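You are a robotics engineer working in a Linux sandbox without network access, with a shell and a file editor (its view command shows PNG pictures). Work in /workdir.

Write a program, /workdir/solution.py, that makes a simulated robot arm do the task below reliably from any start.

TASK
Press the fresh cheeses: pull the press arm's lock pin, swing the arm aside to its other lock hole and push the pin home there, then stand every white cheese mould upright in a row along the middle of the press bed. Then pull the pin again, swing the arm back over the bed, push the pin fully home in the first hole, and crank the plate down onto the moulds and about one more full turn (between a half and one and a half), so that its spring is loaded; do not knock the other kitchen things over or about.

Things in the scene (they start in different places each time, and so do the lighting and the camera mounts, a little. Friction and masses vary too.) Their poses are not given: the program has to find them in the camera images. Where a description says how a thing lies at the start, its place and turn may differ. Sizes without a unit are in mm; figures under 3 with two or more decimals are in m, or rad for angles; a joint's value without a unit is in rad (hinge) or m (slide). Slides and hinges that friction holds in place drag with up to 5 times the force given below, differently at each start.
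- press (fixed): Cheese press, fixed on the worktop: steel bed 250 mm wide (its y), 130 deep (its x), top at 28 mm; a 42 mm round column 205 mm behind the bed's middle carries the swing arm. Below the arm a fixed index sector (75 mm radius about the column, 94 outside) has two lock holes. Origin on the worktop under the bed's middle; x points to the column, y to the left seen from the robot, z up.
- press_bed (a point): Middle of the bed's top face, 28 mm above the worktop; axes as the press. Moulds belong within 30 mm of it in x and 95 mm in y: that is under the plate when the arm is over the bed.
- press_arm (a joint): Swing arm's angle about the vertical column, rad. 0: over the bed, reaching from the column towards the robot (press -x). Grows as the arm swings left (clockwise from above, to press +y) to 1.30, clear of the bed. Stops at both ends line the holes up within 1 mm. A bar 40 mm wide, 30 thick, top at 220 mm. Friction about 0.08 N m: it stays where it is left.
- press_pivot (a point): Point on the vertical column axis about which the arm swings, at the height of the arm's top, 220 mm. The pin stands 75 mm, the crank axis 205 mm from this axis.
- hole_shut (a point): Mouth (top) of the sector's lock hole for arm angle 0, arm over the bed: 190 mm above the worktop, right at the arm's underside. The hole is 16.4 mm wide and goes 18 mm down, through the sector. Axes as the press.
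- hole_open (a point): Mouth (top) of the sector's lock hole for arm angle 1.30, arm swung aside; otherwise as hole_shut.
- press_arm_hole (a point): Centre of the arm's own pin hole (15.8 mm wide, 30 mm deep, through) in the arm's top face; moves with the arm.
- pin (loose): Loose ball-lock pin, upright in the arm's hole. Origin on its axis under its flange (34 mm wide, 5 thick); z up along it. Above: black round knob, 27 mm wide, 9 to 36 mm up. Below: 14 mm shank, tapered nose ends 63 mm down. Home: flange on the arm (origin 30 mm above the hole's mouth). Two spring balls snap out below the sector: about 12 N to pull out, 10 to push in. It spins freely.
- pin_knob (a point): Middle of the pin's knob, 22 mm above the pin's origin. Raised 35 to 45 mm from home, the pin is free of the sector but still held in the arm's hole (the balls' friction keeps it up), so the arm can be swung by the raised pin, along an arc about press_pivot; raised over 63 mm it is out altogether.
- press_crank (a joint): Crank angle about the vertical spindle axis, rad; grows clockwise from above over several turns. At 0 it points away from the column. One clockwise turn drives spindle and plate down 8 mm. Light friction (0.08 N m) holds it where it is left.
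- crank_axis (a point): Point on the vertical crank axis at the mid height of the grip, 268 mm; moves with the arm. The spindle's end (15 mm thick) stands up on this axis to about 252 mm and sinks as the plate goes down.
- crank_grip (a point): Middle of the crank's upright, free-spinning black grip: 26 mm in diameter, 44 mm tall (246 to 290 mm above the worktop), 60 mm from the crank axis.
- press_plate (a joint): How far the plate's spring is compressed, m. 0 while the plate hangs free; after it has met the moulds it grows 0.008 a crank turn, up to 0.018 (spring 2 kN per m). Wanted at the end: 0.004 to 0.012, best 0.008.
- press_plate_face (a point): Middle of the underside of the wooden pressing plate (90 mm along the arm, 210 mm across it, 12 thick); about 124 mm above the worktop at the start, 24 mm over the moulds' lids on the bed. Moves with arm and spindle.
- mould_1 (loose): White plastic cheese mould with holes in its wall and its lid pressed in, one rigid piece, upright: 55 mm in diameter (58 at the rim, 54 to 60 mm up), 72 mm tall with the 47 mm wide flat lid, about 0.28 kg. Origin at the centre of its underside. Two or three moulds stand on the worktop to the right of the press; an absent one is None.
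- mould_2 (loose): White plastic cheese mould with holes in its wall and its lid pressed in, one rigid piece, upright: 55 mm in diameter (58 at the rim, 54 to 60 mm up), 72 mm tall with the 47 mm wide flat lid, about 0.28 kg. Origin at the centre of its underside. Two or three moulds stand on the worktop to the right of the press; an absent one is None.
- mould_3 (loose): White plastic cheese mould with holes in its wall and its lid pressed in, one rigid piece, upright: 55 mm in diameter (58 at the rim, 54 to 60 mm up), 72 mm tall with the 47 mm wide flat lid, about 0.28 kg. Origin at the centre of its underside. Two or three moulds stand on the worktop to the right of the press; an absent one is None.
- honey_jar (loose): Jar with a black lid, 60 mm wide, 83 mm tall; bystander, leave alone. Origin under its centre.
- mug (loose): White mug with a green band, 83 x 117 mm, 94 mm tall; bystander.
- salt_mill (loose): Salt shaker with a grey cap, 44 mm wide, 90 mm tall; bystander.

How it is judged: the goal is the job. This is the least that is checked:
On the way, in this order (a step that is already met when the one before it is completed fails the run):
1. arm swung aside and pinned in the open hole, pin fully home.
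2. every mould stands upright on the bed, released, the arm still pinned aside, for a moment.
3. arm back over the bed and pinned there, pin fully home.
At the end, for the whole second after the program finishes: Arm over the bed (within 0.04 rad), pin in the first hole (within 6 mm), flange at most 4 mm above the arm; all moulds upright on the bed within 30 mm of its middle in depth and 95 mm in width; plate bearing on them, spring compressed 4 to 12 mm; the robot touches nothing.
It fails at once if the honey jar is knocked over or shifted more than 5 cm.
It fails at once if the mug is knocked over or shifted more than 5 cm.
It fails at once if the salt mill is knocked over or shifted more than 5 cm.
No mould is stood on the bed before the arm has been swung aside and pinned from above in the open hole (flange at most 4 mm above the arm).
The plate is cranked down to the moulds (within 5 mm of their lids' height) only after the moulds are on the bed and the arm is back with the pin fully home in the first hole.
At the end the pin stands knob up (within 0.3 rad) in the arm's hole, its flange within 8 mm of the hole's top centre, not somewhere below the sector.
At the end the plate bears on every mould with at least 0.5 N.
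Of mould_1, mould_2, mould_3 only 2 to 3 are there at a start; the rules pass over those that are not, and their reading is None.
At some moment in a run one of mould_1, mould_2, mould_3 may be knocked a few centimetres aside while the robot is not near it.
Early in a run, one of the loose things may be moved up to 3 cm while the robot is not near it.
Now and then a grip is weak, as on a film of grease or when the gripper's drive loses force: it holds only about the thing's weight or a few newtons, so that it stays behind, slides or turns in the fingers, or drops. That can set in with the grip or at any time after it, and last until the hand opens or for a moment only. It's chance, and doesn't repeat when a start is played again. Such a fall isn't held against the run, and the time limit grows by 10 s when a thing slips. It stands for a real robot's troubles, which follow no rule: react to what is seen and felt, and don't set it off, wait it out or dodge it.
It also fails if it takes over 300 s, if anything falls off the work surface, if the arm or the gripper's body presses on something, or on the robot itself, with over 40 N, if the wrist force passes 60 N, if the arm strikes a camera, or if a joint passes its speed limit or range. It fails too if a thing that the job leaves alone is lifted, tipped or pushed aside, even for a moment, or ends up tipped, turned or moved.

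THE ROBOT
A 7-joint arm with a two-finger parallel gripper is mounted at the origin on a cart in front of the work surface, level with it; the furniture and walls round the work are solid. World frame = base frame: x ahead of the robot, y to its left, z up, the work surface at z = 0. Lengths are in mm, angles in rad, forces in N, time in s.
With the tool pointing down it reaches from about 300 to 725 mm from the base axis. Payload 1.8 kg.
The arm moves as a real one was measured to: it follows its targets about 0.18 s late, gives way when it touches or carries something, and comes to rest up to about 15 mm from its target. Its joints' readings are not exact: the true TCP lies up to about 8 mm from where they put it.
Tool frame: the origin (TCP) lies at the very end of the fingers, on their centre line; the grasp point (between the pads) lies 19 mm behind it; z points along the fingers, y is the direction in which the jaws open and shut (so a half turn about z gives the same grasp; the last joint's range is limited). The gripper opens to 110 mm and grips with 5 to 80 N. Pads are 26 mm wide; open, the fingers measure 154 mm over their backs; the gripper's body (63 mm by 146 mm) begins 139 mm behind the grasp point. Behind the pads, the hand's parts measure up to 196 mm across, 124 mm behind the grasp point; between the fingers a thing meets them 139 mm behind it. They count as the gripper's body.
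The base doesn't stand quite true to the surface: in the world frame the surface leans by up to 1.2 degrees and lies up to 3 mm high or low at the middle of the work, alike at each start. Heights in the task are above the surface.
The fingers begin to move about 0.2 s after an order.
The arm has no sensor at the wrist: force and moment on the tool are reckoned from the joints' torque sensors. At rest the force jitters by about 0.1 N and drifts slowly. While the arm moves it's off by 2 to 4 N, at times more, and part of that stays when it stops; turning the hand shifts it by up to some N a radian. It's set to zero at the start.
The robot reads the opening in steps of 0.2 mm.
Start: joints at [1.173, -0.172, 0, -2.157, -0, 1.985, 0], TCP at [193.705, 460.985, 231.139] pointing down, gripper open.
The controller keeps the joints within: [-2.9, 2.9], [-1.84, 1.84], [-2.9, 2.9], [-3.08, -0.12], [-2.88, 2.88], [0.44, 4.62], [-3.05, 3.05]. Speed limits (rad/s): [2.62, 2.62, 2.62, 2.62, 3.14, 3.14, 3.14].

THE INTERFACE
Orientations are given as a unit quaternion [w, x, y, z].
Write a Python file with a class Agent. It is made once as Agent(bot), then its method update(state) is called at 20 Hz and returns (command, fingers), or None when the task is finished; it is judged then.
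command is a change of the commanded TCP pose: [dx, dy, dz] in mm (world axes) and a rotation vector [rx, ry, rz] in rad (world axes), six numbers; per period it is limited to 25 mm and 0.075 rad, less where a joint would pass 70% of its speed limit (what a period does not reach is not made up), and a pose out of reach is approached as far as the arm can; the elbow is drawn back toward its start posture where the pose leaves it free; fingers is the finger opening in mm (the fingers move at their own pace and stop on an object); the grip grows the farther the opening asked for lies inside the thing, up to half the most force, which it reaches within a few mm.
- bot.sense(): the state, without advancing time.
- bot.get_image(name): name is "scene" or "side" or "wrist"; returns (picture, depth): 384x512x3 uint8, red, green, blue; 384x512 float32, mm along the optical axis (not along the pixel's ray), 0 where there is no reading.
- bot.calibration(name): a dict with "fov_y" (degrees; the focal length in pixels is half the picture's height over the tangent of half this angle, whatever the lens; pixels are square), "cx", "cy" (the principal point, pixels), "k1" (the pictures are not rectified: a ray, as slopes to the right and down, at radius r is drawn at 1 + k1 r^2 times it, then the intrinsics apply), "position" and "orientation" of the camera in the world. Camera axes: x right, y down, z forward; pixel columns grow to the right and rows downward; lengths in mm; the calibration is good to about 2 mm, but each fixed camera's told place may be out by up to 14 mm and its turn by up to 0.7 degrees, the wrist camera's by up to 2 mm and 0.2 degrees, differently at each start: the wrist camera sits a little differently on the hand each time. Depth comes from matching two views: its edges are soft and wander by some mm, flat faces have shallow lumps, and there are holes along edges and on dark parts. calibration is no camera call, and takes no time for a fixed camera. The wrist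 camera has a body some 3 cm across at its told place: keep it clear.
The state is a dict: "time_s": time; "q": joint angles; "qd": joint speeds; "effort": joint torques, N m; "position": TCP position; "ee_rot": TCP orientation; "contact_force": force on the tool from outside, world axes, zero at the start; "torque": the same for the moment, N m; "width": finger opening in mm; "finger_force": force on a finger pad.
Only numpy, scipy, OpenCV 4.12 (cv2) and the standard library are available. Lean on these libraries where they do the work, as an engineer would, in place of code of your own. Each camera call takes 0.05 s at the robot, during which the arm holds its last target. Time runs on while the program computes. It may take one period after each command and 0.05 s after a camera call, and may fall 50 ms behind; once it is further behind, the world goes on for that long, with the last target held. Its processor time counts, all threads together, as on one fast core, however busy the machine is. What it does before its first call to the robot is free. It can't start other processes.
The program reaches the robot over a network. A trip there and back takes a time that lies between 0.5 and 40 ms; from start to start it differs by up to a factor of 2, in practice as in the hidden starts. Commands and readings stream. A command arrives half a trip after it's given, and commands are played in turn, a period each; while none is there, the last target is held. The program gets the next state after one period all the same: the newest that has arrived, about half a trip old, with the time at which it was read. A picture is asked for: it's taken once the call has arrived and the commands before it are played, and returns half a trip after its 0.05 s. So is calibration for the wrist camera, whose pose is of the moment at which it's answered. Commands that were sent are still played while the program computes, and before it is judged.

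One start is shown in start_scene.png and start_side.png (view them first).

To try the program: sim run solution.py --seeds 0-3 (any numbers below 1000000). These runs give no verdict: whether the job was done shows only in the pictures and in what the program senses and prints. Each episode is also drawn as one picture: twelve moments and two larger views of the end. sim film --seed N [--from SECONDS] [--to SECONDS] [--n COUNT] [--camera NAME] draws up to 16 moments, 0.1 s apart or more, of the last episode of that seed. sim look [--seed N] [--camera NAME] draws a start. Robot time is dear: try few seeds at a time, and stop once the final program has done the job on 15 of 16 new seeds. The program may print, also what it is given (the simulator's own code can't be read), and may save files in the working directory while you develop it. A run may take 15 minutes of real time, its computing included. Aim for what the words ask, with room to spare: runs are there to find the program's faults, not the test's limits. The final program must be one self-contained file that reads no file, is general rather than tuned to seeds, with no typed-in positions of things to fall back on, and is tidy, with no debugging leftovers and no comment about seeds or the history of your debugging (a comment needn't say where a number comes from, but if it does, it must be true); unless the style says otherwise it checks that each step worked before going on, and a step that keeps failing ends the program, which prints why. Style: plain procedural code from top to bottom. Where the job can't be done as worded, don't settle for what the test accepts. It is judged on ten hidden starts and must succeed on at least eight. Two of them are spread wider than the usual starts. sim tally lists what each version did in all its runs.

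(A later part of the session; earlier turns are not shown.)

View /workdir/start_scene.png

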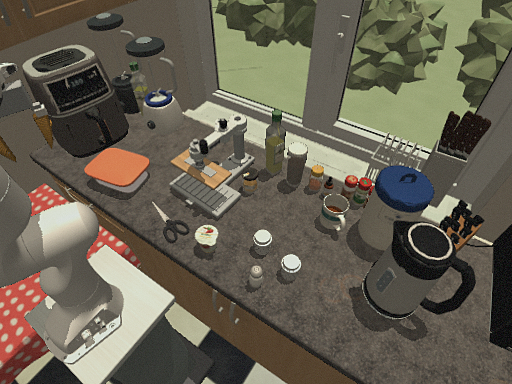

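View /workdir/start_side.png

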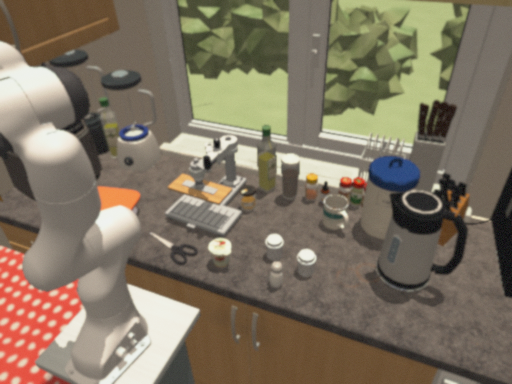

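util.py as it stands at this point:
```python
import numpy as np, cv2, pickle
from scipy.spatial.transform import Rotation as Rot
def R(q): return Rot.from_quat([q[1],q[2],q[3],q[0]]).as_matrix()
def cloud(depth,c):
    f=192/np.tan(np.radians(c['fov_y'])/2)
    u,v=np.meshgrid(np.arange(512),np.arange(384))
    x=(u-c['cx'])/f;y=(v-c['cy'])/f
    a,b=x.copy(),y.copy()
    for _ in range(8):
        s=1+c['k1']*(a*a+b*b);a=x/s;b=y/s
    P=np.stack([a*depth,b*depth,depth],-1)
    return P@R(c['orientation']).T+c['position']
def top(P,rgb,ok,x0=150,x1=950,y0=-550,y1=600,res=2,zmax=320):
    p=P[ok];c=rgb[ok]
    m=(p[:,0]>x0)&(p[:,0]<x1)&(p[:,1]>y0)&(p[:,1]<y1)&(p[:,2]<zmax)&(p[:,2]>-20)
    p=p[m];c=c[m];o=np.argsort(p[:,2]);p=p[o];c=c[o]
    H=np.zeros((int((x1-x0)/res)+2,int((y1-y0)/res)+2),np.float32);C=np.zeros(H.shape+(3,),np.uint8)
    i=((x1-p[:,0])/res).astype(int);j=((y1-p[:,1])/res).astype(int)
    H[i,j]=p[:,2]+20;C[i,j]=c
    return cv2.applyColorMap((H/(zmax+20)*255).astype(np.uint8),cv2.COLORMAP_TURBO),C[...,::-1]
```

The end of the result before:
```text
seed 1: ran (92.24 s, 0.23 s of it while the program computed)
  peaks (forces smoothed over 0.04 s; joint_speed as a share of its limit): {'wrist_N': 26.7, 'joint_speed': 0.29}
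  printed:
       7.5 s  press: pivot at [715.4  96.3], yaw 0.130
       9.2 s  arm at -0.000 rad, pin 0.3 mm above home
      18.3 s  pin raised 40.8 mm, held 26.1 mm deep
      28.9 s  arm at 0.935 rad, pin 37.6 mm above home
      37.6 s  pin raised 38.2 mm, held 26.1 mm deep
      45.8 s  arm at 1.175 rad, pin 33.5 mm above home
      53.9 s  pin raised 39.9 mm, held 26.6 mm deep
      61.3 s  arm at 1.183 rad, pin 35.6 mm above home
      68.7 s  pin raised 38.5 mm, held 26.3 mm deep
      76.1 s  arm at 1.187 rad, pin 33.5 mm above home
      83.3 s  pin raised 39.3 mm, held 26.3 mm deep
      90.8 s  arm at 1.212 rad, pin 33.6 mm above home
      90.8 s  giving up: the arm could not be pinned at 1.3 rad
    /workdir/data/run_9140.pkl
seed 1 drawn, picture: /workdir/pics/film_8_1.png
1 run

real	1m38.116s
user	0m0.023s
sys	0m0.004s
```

```bash
cd /workdir; cat > tr.py <<'E'
import pickle,sys,numpy as np
from util import *
np.set_printoptions(precision=1,suppress=True,linewidth=220,floatmode='fixed')
log,shots=pickle.load(open(sys.argv[1],'rb')); a,b,k=float(sys.argv[2]),float(sys.argv[3]),int(sys.argv[4])
cmd=log[0][0]['position'].copy()
for i,(st,out,g,names) in enumerate(log):
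    cmd=cmd+out[0][:3]
    if a<=st['time_s']<=b and i%k==0: print('%.2f'%st['time_s'],st['position'],'g-p',g-st['position'],'c-p',cmd-st['position'],'F',st['contact_force'],'w %.1f %.0f'%(st['width'],st['finger_force']),'/'.join(names[1:-1]))
E
python3 tr.py data/run_9140.pkl 9 29 3; python3 tr.py data/run_9140.pkl 37 44 4
```

View /workdir/pics/film_8_1.png

```text
9.08 [590.6  88.3 333.6] g-p [-3.5 -4.6  0.3] c-p [-3.5 -4.6  0.3] F [-2.1  1.3  1.0] w 110.0 0 inspect_pin/inspect_arm/travel/come_to_rest
9.23 [590.6  88.3 333.6] g-p [-3.3 -4.6  0.2] c-p [-3.3 -4.6  0.2] F [-2.1  1.3  1.2] w 110.0 0 grasp_post/move/advance
9.46 [590.6  88.3 333.6] g-p [ 3.2 -3.9 -2.5] c-p [ 3.2 -3.9 -2.5] F [-2.1  1.2  0.9] w 110.0 0 grasp_post/move/advance
9.61 [591.3  88.4 333.7] g-p [ 22.9  -1.6 -10.8] c-p [ 22.9  -1.6 -10.8] F [-2.6  1.7  2.1] w 87.1 0 grasp_post/move/advance
9.76 [596.2  88.8 330.1] g-p [ 34.3  -0.1 -13.8] c-p [ 34.3  -0.1 -13.8] F [-4.3  1.1  1.9] w 61.3 0 grasp_post/move/advance
9.91 [608.7  89.7 320.5] g-p [24.9 -0.7 -5.4] c-p [24.9 -0.7 -5.4] F [-4.7  1.0 -0.1] w 60.0 0 grasp_post/move/advance
10.06 [620.1  90.6 311.3] g-p [13.4 -1.6  3.9] c-p [13.4 -1.6  3.9] F [-0.8  1.3  0.2] w 60.0 0 grasp_post/settle/come_to_rest/wait
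10.21 [625.3  91.0 308.4] g-p [ 8.3 -2.0  6.8] c-p [ 8.3 -2.0  6.8] F [ 0.0 -0.3 -0.5] w 60.0 0 grasp_post/settle/come_to_rest
10.36 [627.2  91.3 310.5] g-p [ 6.3 -2.3  4.6] c-p [ 6.3 -2.3  4.6] F [-1.5  0.1 -0.2] w 60.0 0 grasp_post/settle/come_to_rest
10.51 [628.3  91.6 312.1] g-p [ 5.3 -2.6  3.0] c-p [ 5.3 -2.6  3.0] F [-0.7  1.6  1.1] w 60.0 0 grasp_post/settle/come_to_rest
10.66 [628.4  91.7 312.3] g-p [ 5.2 -2.7  2.8] c-p [ 5.8 -3.0  3.1] F [-1.0  1.5  0.4] w 60.0 0 grasp_post/settle
10.81 [628.4  91.8 312.4] g-p [ 5.2 -2.8  2.8] c-p [ 7.5 -4.0  4.0] F [-0.8  1.1  0.2] w 60.0 0 grasp_post/settle
10.96 [629.0  91.6 313.2] g-p [ 4.5 -2.6  1.9] c-p [ 8.4 -4.8  3.9] F [-0.9  1.5 -0.7] w 60.0 0 grasp_post/settle
11.11 [630.8  90.9 314.5] g-p [ 2.8 -1.9  0.6] c-p [ 7.8 -4.7  2.9] F [-1.1  2.2 -1.6] w 60.0 0 grasp_post/settle
11.26 [632.8  90.1 315.2] g-p [ 0.7 -1.1 -0.0] c-p [ 6.0 -4.2  2.3] F [-2.0 -0.0 -1.0] w 60.0 0 grasp_post/settle/come_to_rest/wait
11.41 [634.3  89.8 315.0] g-p [-0.7 -0.8  0.2] c-p [ 4.5 -3.8  2.5] F [-1.4  0.2 -0.3] w 60.0 0 grasp_post/settle/come_to_rest/wait
11.56 [634.8  89.7 314.7] g-p [-1.3 -0.7  0.4] c-p [ 4.0 -3.7  2.7] F [-1.1 -0.1 -0.2] w 60.0 0 grasp_post/descend/advance
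11.78 [634.9  89.7 314.8] g-p [-1.3 -0.7 -2.2] c-p [ 3.9 -3.7  0.1] F [-1.3 -0.3 -0.9] w 60.0 0 grasp_post/descend/advance
11.93 [634.9  89.7 314.5] g-p [-1.1 -0.6 -9.8] c-p [ 4.1 -3.7 -7.5] F [-1.2 -0.7 -0.5] w 60.0 0 grasp_post/descend/advance
12.08 [634.9  89.6 311.8] g-p [ -0.8  -0.5 -17.5] c-p [  4.4  -3.5 -15.1] F [-1.6 -0.9  1.1] w 60.0 0 grasp_post/descend/advance
12.23 [635.5  89.6 305.4] g-p [ -1.2  -0.4 -21.5] c-p [  4.0  -3.4 -19.1] F [-3.3  2.1  1.7] w 60.0 0 grasp_post/descend/advance
12.38 [637.8  89.7 295.5] g-p [ -3.2  -0.4 -21.9] c-p [  2.0  -3.4 -19.6] F [-2.2  0.3 -0.0] w 60.0 0 grasp_post/descend/advance
12.53 [639.1  89.8 284.2] g-p [ -4.3  -0.5 -21.1] c-p [  0.9  -3.5 -18.7] F [-2.2  1.7  2.1] w 60.0 0 grasp_post/descend/advance
12.68 [639.7  89.9 273.6] g-p [ -4.6  -0.5 -20.8] c-p [  0.6  -3.5 -18.5] F [-2.8  1.6  2.2] w 60.0 0 grasp_post/descend/advance
12.83 [639.9  90.0 263.5] g-p [ -4.6  -0.5 -20.8] c-p [  0.6  -3.5 -18.4] F [-0.4  0.1  0.3] w 60.0 0 grasp_post/descend/advance
12.98 [640.0  90.0 253.5] g-p [ -4.6  -0.5 -16.9] c-p [  0.7  -3.5 -14.5] F [-0.4 -0.9  0.2] w 60.0 0 grasp_post/descend/advance
13.13 [639.9  90.1 244.6] g-p [-4.5 -0.5 -9.2] c-p [ 0.8 -3.6 -6.8] F [-2.0 -0.1  0.9] w 60.0 0 grasp_post/descend/advance
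13.28 [639.6  90.1 240.0] g-p [-4.1 -0.6 -4.6] c-p [ 1.1 -3.6 -2.3] F [-1.7  1.9  1.1] w 60.0 0 grasp_post/descend/settle/come_to_rest/wait
13.43 [639.7  90.1 239.5] g-p [-4.2 -0.6 -4.1] c-p [ 0.5 -3.7 -2.2] F [-1.5  1.5  1.9] w 60.0 0 grasp_post/descend/settle
13.58 [640.0  90.2 239.5] g-p [-4.5 -0.7 -4.1] c-p [-1.2 -4.0 -3.6] F [-1.6  1.4  1.7] w 60.0 0 grasp_post/descend/settle
13.73 [640.6  90.2 238.4] g-p [-5.2 -0.7 -3.0] c-p [-3.5 -4.2 -3.6] F [-1.9  2.4  0.7] w 60.0 0 grasp_post/descend/settle
13.88 [640.9  90.2 235.8] g-p [-5.4 -0.6 -0.3] c-p [-5.5 -4.4 -1.3] F [-1.8  2.4 -0.9] w 60.0 0 grasp_post/descend/settle
14.03 [640.6  90.1 233.3] g-p [-5.1 -0.6  2.1] c-p [-7.0 -4.6  1.5] F [-2.1  2.0 -0.4] w 60.0 0 grasp_post/descend/settle
14.18 [639.3  90.0 232.8] g-p [-3.9 -0.5  2.6] c-p [-7.2 -4.6  3.0] F [-0.9  1.8 -0.1] w 60.0 0 grasp_post/descend/settle
14.33 [637.7  89.8 233.9] g-p [-2.2 -0.3  1.5] c-p [-6.4 -4.6  2.5] F [-2.3  1.2  0.1] w 60.0 0 grasp_post/descend/settle
14.48 [636.1  89.7 235.4] g-p [-0.6 -0.2  0.1] c-p [-5.1 -4.5  1.2] F [-3.4  1.3 -1.5] w 60.0 0 grasp_post/descend/settle/come_to_rest/wait
14.63 [635.1  89.6 236.1] g-p [ 0.4 -0.1 -0.7] c-p [-4.1 -4.4  0.4] F [-2.1  2.2 -1.2] w 60.0 0 grasp_post/descend/settle/come_to_rest/wait
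14.78 [634.6  89.5 236.0] g-p [ 0.8 -0.0 -0.6] c-p [-3.7 -4.3  0.5] F [-2.1  1.9 -0.8] w 60.0 0 grasp_post/set_fingers/wait
14.93 [634.5  89.5 235.7] g-p [ 0.9  0.0 -0.3] c-p [-3.6 -4.3  0.8] F [-2.6  2.8 -0.6] w 60.0 0 grasp_post/set_fingers/wait
15.08 [634.5  89.5 235.6] g-p [ 0.9  0.0 -0.1] c-p [-3.6 -4.3  1.0] F [-2.4  2.0 -0.7] w 37.1 0 grasp_post/set_fingers/wait
15.23 [634.5  89.5 235.6] g-p [ 0.9  0.1 -0.1] c-p [-3.5 -4.2  1.0] F [-2.6  2.1 -0.6] w 23.4 40 raise_pin/move/advance
15.38 [634.5  89.5 235.6] g-p [0.9 0.1 1.1] c-p [-3.6 -4.2  2.3] F [-2.4  2.0 -0.8] w 23.4 40 raise_pin/move/advance
15.53 [634.5  89.5 235.6] g-p [0.8 0.1 5.1] c-p [-3.7 -4.2  6.2] F [-2.4  2.1 -1.7] w 23.4 40 raise_pin/move/advance
15.68 [634.6  89.6 236.0] g-p [0.6 0.1 9.8] c-p [-3.9 -4.2 10.9] F [-2.8  2.2 -2.4] w 23.4 40 raise_pin/move/advance
15.83 [634.8  89.3 237.4] g-p [ 0.2  0.3 13.6] c-p [-4.3 -4.0 14.7] F [-4.1  2.2 -5.7] w 23.4 40 raise_pin/move/advance
15.98 [634.5  89.3 237.6] g-p [ 0.3  0.4 18.6] c-p [-4.2 -3.9 19.7] F [-4.1  2.0 -7.3] w 23.4 40 raise_pin/move/advance
16.13 [634.1  89.3 238.3] g-p [ 0.7  0.5 23.1] c-p [-3.8 -3.8 24.2] F [-3.3  0.8 -7.8] w 23.4 40 raise_pin/move/advance
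16.28 [633.6  89.4 242.0] g-p [ 1.0  0.4 24.6] c-p [-3.5 -3.9 25.7] F [-2.2  2.2 -5.6] w 23.4 40 raise_pin/move/advance
16.43 [632.9  89.2 249.4] g-p [ 1.5  0.6 22.2] c-p [-3.0 -3.7 23.3] F [-1.1 -0.2 -4.5] w 23.4 40 raise_pin/move/advance
16.58 [632.5  89.2 256.1] g-p [ 1.9  0.7 18.6] c-p [-2.6 -3.6 19.8] F [-0.8  0.9 -6.5] w 23.4 40 raise_pin/move/advance
16.73 [632.5  89.2 259.8] g-p [ 1.8  0.7 15.4] c-p [-2.7 -3.6 16.5] F [-2.6  0.5 -3.0] w 23.4 40 raise_pin/move/advance
16.88 [632.5  89.2 263.0] g-p [ 1.9  0.7 12.2] c-p [-2.6 -3.6 13.3] F [-1.8  0.7 -4.0] w 23.4 40 raise_pin/settle/come_to_rest/wait
17.03 [632.5  89.1 264.7] g-p [ 1.8  0.7 10.5] c-p [-2.7 -3.6 11.7] F [-2.3  0.1 -2.2] w 23.4 40 raise_pin/settle/come_to_rest
17.18 [632.5  89.1 265.3] g-p [1.9 0.7 9.9] c-p [-2.6 -3.6 13.1] F [-2.6  1.1 -2.8] w 23.4 40 raise_pin/settle
17.33 [632.4  89.1 265.9] g-p [1.9 0.7 9.4] c-p [-2.6 -3.6 14.7] F [-2.3  0.9 -3.4] w 23.4 40 raise_pin/settle
17.48 [632.4  89.1 267.6] g-p [1.9 0.7 7.7] c-p [-2.5 -3.6 15.1] F [-1.2  1.0 -3.4] w 23.4 40 raise_pin/settle
17.63 [632.4  89.1 269.5] g-p [2.0 0.8 5.8] c-p [-2.5 -3.5 15.2] F [-1.6  1.4 -3.9] w 23.4 40 raise_pin/settle
17.78 [632.4  89.1 271.4] g-p [2.0 0.8 3.8] c-p [-2.5 -3.5 14.8] F [-1.4  3.2 -3.5] w 23.4 40 raise_pin/settle
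17.93 [632.4  89.1 273.3] g-p [2.0 0.8 2.0] c-p [-2.5 -3.5 13.7] F [-2.1  2.7 -2.5] w 23.4 40 raise_pin/settle
18.08 [632.4  89.1 274.8] g-p [1.9 0.8 0.4] c-p [-2.5 -3.5 12.4] F [-2.5  1.9 -3.4] w 23.4 40 raise_pin/settle/come_to_rest/wait
18.23 [632.4  89.1 275.9] g-p [ 1.9  0.8 -0.7] c-p [-2.6 -3.5 11.2] F [-1.9 -0.2 -2.5] w 23.4 40 raise_pin/settle/come_to_rest/wait
18.46 [632.4  89.1 276.1] g-p [ 1.9  1.3 -0.8] c-p [-2.6 -3.0 11.1] F [-1.8 -0.3 -2.0] w 23.4 40 swing/advance
18.61 [632.4  89.1 276.1] g-p [ 1.6  4.3 -0.9] c-p [-2.9 -0.0 11.0] F [-1.4 -0.1 -2.1] w 23.4 40 swing/advance
18.76 [632.4  89.5 276.7] g-p [ 1.3  8.8 -1.6] c-p [-3.2  4.5 10.3] F [-0.2 -1.8 -2.7] w 23.4 40 swing/advance
18.91 [632.3  90.1 277.3] g-p [ 1.5 13.2 -2.6] c-p [-3.0  8.9  9.4] F [-0.9 -3.2 -2.1] w 23.4 40 swing/advance
19.06 [632.1  90.9 278.0] g-p [ 2.1 17.4 -3.6] c-p [-2.4 13.1  8.3] F [-1.1 -4.1 -3.2] w 23.4 40 swing/advance
19.21 [632.0  91.9 278.6] g-p [ 3.0 21.5 -4.8] c-p [-1.5 17.2  7.1] F [-1.5 -3.5 -1.6] w 23.4 40 swing/advance
19.36 [631.6  92.8 279.2] g-p [ 4.5 25.5 -6.1] c-p [-0.0 21.2  5.8] F [ 1.6 -3.8 -3.6] w 23.4 40 swing/advance
19.51 [631.3  94.0 279.7] g-p [ 6.2 29.1 -7.5] c-p [ 1.7 24.8  4.4] F [-1.2 -6.0 -2.2] w 23.4 40 swing/advance
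19.66 [631.3  96.5 279.9] g-p [ 8.0 31.3 -8.6] c-p [ 3.5 27.0  3.3] F [-3.3 -4.4 -0.7] w 23.4 40 swing/advance
19.81 [631.4 100.5 279.9] g-p [10.0 32.0 -9.5] c-p [ 5.5 27.7  2.4] F [-3.5 -6.6 -1.1] w 23.4 40 swing/advance
19.96 [631.8 105.4 279.8] g-p [ 12.0  31.5 -10.3] c-p [ 7.5 27.2  1.6] F [-3.4 -4.6  0.6] w 23.4 40 swing/advance
20.11 [632.5 110.5 279.8] g-p [ 13.9  30.7 -11.1] c-p [ 9.5 26.4  0.8] F [-3.5 -3.8 -0.8] w 23.4 40 swing/advance
20.26 [633.6 115.3 279.2] g-p [ 15.8  30.0 -11.4] c-p [11.3 25.7  0.5] F [-4.7 -4.7 -1.4] w 23.4 40 swing/advance
20.41 [634.9 119.6 278.3] g-p [ 17.7  29.6 -11.1] c-p [13.3 25.3  0.9] F [-4.5 -2.7  0.2] w 23.4 40 swing/advance
20.56 [636.4 123.3 277.5] g-p [ 19.8  29.6 -10.6] c-p [15.3 25.3  1.3] F [-4.5 -4.1  1.9] w 23.4 40 swing/advance
20.71 [637.9 126.6 276.7] g-p [ 22.0  29.7 -10.0] c-p [17.5 25.4  1.9] F [-8.0 -3.8  3.3] w 23.4 40 swing/advance
20.86 [639.5 129.6 275.9] g-p [24.3 29.9 -9.2] c-p [19.8 25.6  2.7] F [-7.3 -2.6 -0.9] w 23.4 40 swing/advance
21.01 [641.3 132.6 275.5] g-p [26.6 29.8 -8.6] c-p [22.1 25.5  3.3] F [-6.3 -1.3  1.1] w 23.4 40 swing/advance
21.16 [643.2 135.4 275.0] g-p [29.0 29.6 -7.9] c-p [24.5 25.3  4.0] F [-6.6 -1.7 -0.3] w 23.4 40 swing/advance
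21.31 [645.2 138.2 274.8] g-p [31.5 29.1 -7.3] c-p [27.0 24.8  4.6] F [-8.6  0.6  1.2] w 23.4 40 swing/advance
21.46 [647.4 141.1 274.7] g-p [33.8 28.1 -6.8] c-p [29.3 23.8  5.1] F [-10.5   0.8   1.1] w 23.4 40 swing/advance
21.61 [649.9 144.2 274.7] g-p [34.1 26.1 -6.3] c-p [29.6 21.8  5.6] F [-9.1 -0.1  1.0] w 23.4 40 swing/advance
21.76 [652.7 147.1 274.7] g-p [31.8 23.4 -6.0] c-p [27.3 19.1  5.9] F [-9.2  1.1  0.4] w 23.4 40 swing/advance
21.91 [655.2 149.7 274.6] g-p [29.3 20.8 -5.9] c-p [24.9 16.5  6.0] F [-10.6   1.9   0.4] w 23.4 40 swing/come_to_rest/wait
22.06 [656.8 151.5 274.5] g-p [27.7 19.1 -5.9] c-p [23.2 14.8  6.1] F [-9.7  1.7 -1.0] w 23.4 40 swing/come_to_rest
22.21 [657.6 152.3 274.5] g-p [26.9 18.2 -5.8] c-p [22.4 13.9  6.1] F [-9.9  1.5 -1.1] w 23.4 40 swing/come_to_rest
22.36 [657.8 152.4 274.5] g-p [26.8 18.1 -8.8] c-p [22.3 13.8  3.1] F [-9.8  1.5 -0.1] w 23.4 40 press_down/advance
22.51 [657.8 152.4 274.5] g-p [ 26.9  18.0 -11.8] c-p [22.4 13.7  0.2] F [-10.1   1.5   0.9] w 23.4 40 press_down/advance
22.66 [657.8 152.5 274.4] g-p [ 27.0  17.9 -14.7] c-p [22.5 13.6 -2.8] F [-10.3   1.6   2.3] w 23.4 40 press_down/advance
22.81 [657.6 152.6 273.4] g-p [ 27.2  17.8 -16.7] c-p [22.7 13.5 -4.8] F [-8.7  1.8  2.4] w 23.4 40 press_down/advance
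22.96 [657.6 152.6 271.7] g-p [ 27.4  17.7 -18.0] c-p [22.9 13.4 -6.1] F [-8.4  3.2  4.2] w 23.4 40 press_down/advance
23.11 [657.6 152.6 269.9] g-p [ 27.4  17.7 -19.2] c-p [22.9 13.4 -7.3] F [-10.0   3.5   5.0] w 23.4 40 press_down/advance
23.26 [657.8 152.7 268.3] g-p [ 27.3  17.6 -20.6] c-p [22.8 13.3 -8.6] F [-9.1  2.8  5.3] w 23.4 40 press_down/advance
23.41 [658.0 153.0 268.1] g-p [ 27.1  17.3 -23.4] c-p [ 22.6  13.0 -11.5] F [-9.6  2.2  6.3] w 23.4 40 press_down/advance
23.56 [658.2 153.1 268.0] g-p [ 27.1  17.2 -26.3] c-p [ 22.6  12.9 -14.4] F [-10.2   2.6   8.3] w 23.4 40 press_down/advance
23.71 [658.4 153.3 267.9] g-p [ 26.9  17.0 -29.2] c-p [ 22.4  12.7 -17.3] F [-10.0   2.4  10.3] w 23.4 40 press_down/advance
23.86 [658.9 153.7 267.8] g-p [ 26.5  16.6 -32.1] c-p [ 22.0  12.3 -20.2] F [-10.3   1.5  11.9] w 23.4 40 press_down/advance
24.01 [659.5 154.2 267.7] g-p [ 26.0  16.0 -35.0] c-p [ 21.6  11.7 -23.1] F [-11.1   2.1  13.1] w 23.4 40 press_down/advance
24.16 [660.0 154.6 267.7] g-p [ 25.6  15.6 -38.0] c-p [ 21.1  11.3 -26.0] F [-12.5   1.6  15.4] w 23.4 40 press_down/advance
24.31 [660.6 155.1 267.6] g-p [ 25.1  15.0 -40.9] c-p [ 20.6  10.7 -28.9] F [-13.1   1.9  16.8] w 23.4 40 press_down/advance
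24.46 [661.0 155.4 267.5] g-p [ 24.8  14.7 -43.8] c-p [ 20.3  10.4 -31.9] F [-13.8   2.1  17.9] w 23.4 40 press_down/advance
24.61 [661.1 155.6 267.4] g-p [ 24.7  14.5 -46.7] c-p [ 20.2  10.2 -34.8] F [-13.0   2.2  19.3] w 23.4 40 press_down/advance
24.76 [661.2 155.6 267.3] g-p [ 24.8  14.4 -49.6] c-p [ 20.3  10.1 -37.7] F [-13.4   2.4  21.4] w 23.4 40 press_down/advance
24.91 [661.3 155.7 267.2] g-p [ 24.7  14.4 -52.5] c-p [ 20.2  10.0 -40.6] F [-13.3   1.8  22.6] w 23.4 40 press_down/advance
25.06 [661.4 155.7 267.2] g-p [ 24.8  14.3 -55.5] c-p [ 20.3  10.0 -43.5] F [-13.6   1.8  23.4] w 23.4 40 press_down/advance
25.21 [661.5 155.8 267.1] g-p [ 24.7  14.2 -55.4] c-p [ 20.2   9.9 -43.5] F [-13.5   2.1  25.6] w 23.4 40 wait
25.36 [661.4 155.8 267.1] g-p [ 24.2  14.0 -54.4] c-p [ 19.8   9.7 -42.5] F [-13.2   2.5  25.1] w 23.4 40 unload/move/advance
25.51 [661.4 155.8 267.2] g-p [ 19.3  11.1 -43.2] c-p [ 14.8   6.8 -31.3] F [-12.7   2.7  23.9] w 23.4 40 unload/move/advance
25.66 [661.1 155.5 267.5] g-p [  9.1   5.3 -19.8] c-p [ 4.6  1.0 -7.9] F [-10.1   3.6  16.0] w 23.4 40 unload/move/advance
25.81 [660.4 154.7 268.2] g-p [ 2.4  1.9 -4.1] c-p [-2.1 -2.4  7.9] F [-5.5  6.2  3.2] w 23.4 40 unload/move/advance
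25.96 [659.9 154.0 268.9] g-p [ 1.6  1.8 -1.8] c-p [-2.9 -2.5 10.1] F [-2.4  7.2 -3.1] w 23.4 40 unload/move/advance
26.11 [659.5 153.8 271.0] g-p [ 1.9  2.0 -3.9] c-p [-2.6 -2.3  8.0] F [-3.1  4.8 -4.6] w 23.4 40 unload/come_to_rest/wait
26.26 [659.3 153.8 273.0] g-p [ 2.2  2.0 -5.9] c-p [-2.3 -2.3  6.1] F [-3.7  6.6 -4.1] w 23.4 40 unload/come_to_rest
26.41 [659.2 153.8 273.7] g-p [ 2.2  2.0 -6.6] c-p [-2.3 -2.3  5.3] F [-3.1  5.8 -4.3] w 23.4 40 set_fingers/wait
26.56 [659.2 153.8 273.7] g-p [ 2.2  2.0 -6.6] c-p [-2.3 -2.3  5.3] F [-3.2  5.7 -4.2] w 23.4 40 set_fingers/wait
26.71 [659.8 152.2 275.5] g-p [ 1.7  3.6 -8.4] c-p [-2.8 -0.7  3.6] F [-3.5  4.5 -0.3] w 55.2 0 set_fingers/wait
26.86 [660.4 150.2 277.9] g-p [  1.0   5.6 -10.8] c-p [-3.5  1.3  1.1] F [-3.5  3.2  0.5] w 59.7 0 set_fingers/wait
27.01 [660.6 149.9 278.6] g-p [  0.9   5.9 -11.3] c-p [-3.6  1.6  0.7] F [-3.7  3.7 -1.5] w 60.0 0 inspect_pin/inspect_arm/travel/rise/move/advance
27.16 [660.5 149.9 278.5] g-p [ 0.7  6.0 -4.3] c-p [-3.8  1.7  7.6] F [-3.4  3.2 -1.2] w 60.0 0 inspect_pin/inspect_arm/travel/rise/move/advance
27.31 [660.6 149.9 279.4] g-p [ 0.0  6.2 17.0] c-p [-4.5  1.9 28.9] F [-3.6  3.5 -2.7] w 82.8 0 inspect_pin/inspect_arm/travel/rise/move/advance
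27.46 [659.3 149.8 288.0] g-p [ 0.6  6.5 34.2] c-p [-3.9  2.2 46.1] F [-3.6  2.4 -4.5] w 108.7 0 inspect_pin/inspect_arm/travel/rise/move/advance
27.61 [655.5 149.4 311.4] g-p [ 4.0  7.0 22.7] c-p [-0.5  2.7 34.6] F [-2.8  4.1 -0.2] w 109.9 0 inspect_pin/inspect_arm/travel/rise/move/advance
27.76 [652.6 149.3 336.1] g-p [ 6.9  7.3 -1.0] c-p [ 2.4  3.0 10.9] F [-3.7  4.8  1.4] w 110.0 0 inspect_pin/inspect_arm/travel/move/advance
27.91 [651.1 149.2 346.9] g-p [  8.4  15.0 -11.9] c-p [ 3.9 10.7  0.1] F [-2.9  5.2 -1.7] w 110.0 0 inspect_pin/inspect_arm/travel/move/advance
28.06 [650.5 151.3 347.1] g-p [  9.0  36.4 -12.3] c-p [ 4.5 32.1 -0.4] F [-2.5  2.6 -1.0] w 110.0 0 inspect_pin/inspect_arm/travel/move/advance
28.21 [650.2 163.7 345.2] g-p [  9.2  42.9 -10.5] c-p [ 4.7 38.6  1.4] F [-2.1  2.8 -2.6] w 110.0 0 inspect_pin/inspect_arm/travel/move/advance
28.36 [649.0 187.4 343.7] g-p [10.3 22.7 -9.1] c-p [ 5.9 18.4  2.8] F [-2.3  2.9  0.8] w 110.0 0 inspect_pin/inspect_arm/travel/move/advance
28.51 [648.4 204.1 342.5] g-p [11.0  6.0 -7.8] c-p [6.5 1.7 4.1] F [-4.0  4.3  0.2] w 110.0 0 inspect_pin/inspect_arm/travel/come_to_rest/wait
28.66 [649.6 206.5 342.3] g-p [ 9.8  3.6 -7.7] c-p [ 5.3 -0.7  4.2] F [-3.9  3.2 -1.6] w 110.0 0 inspect_pin/inspect_arm/travel/come_to_rest
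28.81 [650.1 206.4 343.2] g-p [ 9.3  3.8 -8.6] c-p [ 4.8 -0.5  3.3] F [-3.3  2.9 -1.6] w 110.0 0 inspect_pin/inspect_arm/travel/come_to_rest
37.16 [662.1 153.6 272.8] g-p [1.4 2.2 1.8] c-p [-2.1  4.0 10.3] F [-4.5  2.2 -2.5] w 23.6 39 raise_pin/settle
37.36 [662.2 153.6 273.9] g-p [1.3 2.2 0.7] c-p [-2.2  4.0  9.5] F [-4.3  2.1 -3.3] w 23.6 39 raise_pin/settle/come_to_rest/wait
37.56 [662.2 153.6 273.9] g-p [1.4 2.2 0.7] c-p [-2.1  4.0  9.5] F [-4.0  2.2 -3.3] w 23.6 39 swing/advance
37.83 [662.2 153.6 273.9] g-p [2.9 3.7 0.8] c-p [-0.6  5.5  9.5] F [-4.0  2.1 -3.3] w 23.6 39 swing/advance
38.03 [662.2 153.7 273.9] g-p [7.6 7.5 0.9] c-p [4.0 9.3 9.6] F [-4.0  2.3 -3.3] w 23.6 39 swing/advance
38.23 [662.2 153.7 274.2] g-p [12.9 11.2  0.8] c-p [ 9.4 13.0  9.5] F [-3.0  2.0 -3.3] w 23.6 39 swing/advance
38.43 [662.2 153.9 275.2] g-p [18.5 14.4 -0.4] c-p [15.0 16.1  8.4] F [-4.6 -1.9 -3.6] w 23.6 39 swing/advance
38.63 [662.8 154.1 275.8] g-p [23.8 16.9 -1.3] c-p [20.3 18.6  7.4] F [-5.2  0.5 -1.8] w 23.7 40 swing/advance
38.83 [663.5 154.5 275.8] g-p [27.2 18.1 -1.9] c-p [23.7 19.8  6.9] F [-8.2  0.7 -0.9] w 23.7 40 swing/advance
39.03 [665.2 155.5 275.8] g-p [26.0 17.2 -2.3] c-p [22.5 19.0  6.5] F [-8.6  0.5  0.3] w 23.7 40 swing/come_to_rest/wait
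39.23 [667.4 156.7 275.8] g-p [23.8 16.0 -2.3] c-p [20.3 17.8  6.5] F [-8.7  2.0  0.1] w 23.7 40 swing/come_to_rest/wait
39.43 [668.5 157.6 275.9] g-p [22.7 15.1 -2.3] c-p [19.2 16.9  6.5] F [-8.8  1.5 -0.3] w 23.7 40 swing/come_to_rest
39.63 [668.7 157.7 275.8] g-p [22.7 15.0 -6.3] c-p [19.2 16.8  2.5] F [-9.1  1.7  0.5] w 23.7 40 press_down/advance
39.83 [668.7 157.7 275.7] g-p [ 22.8  15.0 -10.2] c-p [19.3 16.8 -1.4] F [-9.5  1.8  1.7] w 23.7 40 press_down/advance
40.03 [668.6 157.7 274.7] g-p [ 23.0  15.0 -13.1] c-p [19.5 16.8 -4.4] F [-7.9  1.8  1.9] w 23.7 40 press_down/advance
40.23 [668.5 157.7 272.4] g-p [ 23.2  15.0 -14.9] c-p [19.7 16.8 -6.1] F [-9.9  2.1  4.2] w 23.7 40 press_down/advance
40.43 [668.7 157.7 270.2] g-p [ 23.1  14.9 -16.6] c-p [19.6 16.7 -7.9] F [-10.6   2.9   3.7] w 23.7 40 press_down/advance
40.63 [669.6 158.1 268.8] g-p [ 22.4  14.5 -19.2] c-p [ 18.9  16.3 -10.5] F [-9.2  2.3  5.5] w 23.7 40 press_down/advance
40.83 [670.5 158.6 268.7] g-p [ 21.7  14.0 -23.1] c-p [ 18.2  15.8 -14.4] F [-9.9  3.0  6.4] w 23.7 40 press_down/advance
41.03 [671.0 158.9 268.5] g-p [ 21.2  13.6 -27.0] c-p [ 17.7  15.4 -18.2] F [-9.6  2.1  9.6] w 23.7 40 press_down/advance
41.23 [671.8 159.3 268.4] g-p [ 20.6  13.2 -30.9] c-p [ 17.1  15.0 -22.1] F [-10.3   2.2  12.2] w 23.7 40 press_down/advance
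41.43 [672.8 159.8 268.3] g-p [ 19.7  12.7 -34.8] c-p [ 16.2  14.4 -26.0] F [-12.5   2.1  15.6] w 23.7 40 press_down/advance
41.63 [673.9 160.4 268.2] g-p [ 18.8  12.1 -38.7] c-p [ 15.3  13.9 -29.9] F [-12.8   2.0  17.7] w 23.7 40 press_down/advance
41.83 [674.7 160.8 268.2] g-p [ 18.1  11.6 -42.6] c-p [ 14.6  13.4 -33.8] F [-13.0   0.8  19.8] w 23.9 40 press_down/advance
42.03 [675.3 161.1 268.1] g-p [ 17.6  11.3 -46.5] c-p [ 14.1  13.1 -37.8] F [-12.7   2.0  21.3] w 23.9 40 press_down/advance
42.23 [675.6 161.2 268.0] g-p [ 17.5  11.2 -50.4] c-p [ 13.9  12.9 -41.7] F [-13.5   1.1  23.4] w 23.9 40 press_down/advance
42.43 [675.8 161.4 268.0] g-p [ 17.3  11.0 -51.4] c-p [ 13.7  12.8 -42.6] F [-13.5   1.3  25.1] w 23.9 41 wait
42.63 [676.5 161.7 268.0] g-p [ 15.6  10.1 -48.6] c-p [ 12.1  11.9 -39.8] F [-13.6   2.0  24.0] w 23.9 40 unload/move/advance
42.83 [677.6 162.4 268.1] g-p [  6.9   4.5 -25.9] c-p [  3.4   6.3 -17.1] F [-12.6   0.8  17.3] w 23.7 40 unload/move/advance
43.03 [676.8 162.4 268.9] g-p [ 0.1 -0.4 -3.8] c-p [-3.4  1.4  5.0] F [-8.4  2.5  3.1] w 23.6 40 unload/move/advance
43.23 [676.3 162.1 269.5] g-p [-0.3 -0.7 -1.5] c-p [-3.9  1.1  7.2] F [-6.9  4.3 -3.4] w 23.6 39 unload/come_to_rest/wait
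43.43 [676.2 161.9 269.5] g-p [-0.3 -0.5 -1.6] c-p [-3.8  1.2  7.2] F [-6.2  4.5 -3.5] w 23.6 39 unload/come_to_rest/wait
43.63 [676.2 161.9 269.5] g-p [-0.3 -0.5 -1.6] c-p [-3.8  1.2  7.2] F [-6.1  4.4 -3.5] w 23.6 39 set_fingers/wait
43.83 [676.6 161.2 271.6] g-p [-0.6  0.2 -3.6] c-p [-4.2  2.0  5.1] F [-2.7  3.7 -0.1] w 55.2 0 set_fingers/wait
```

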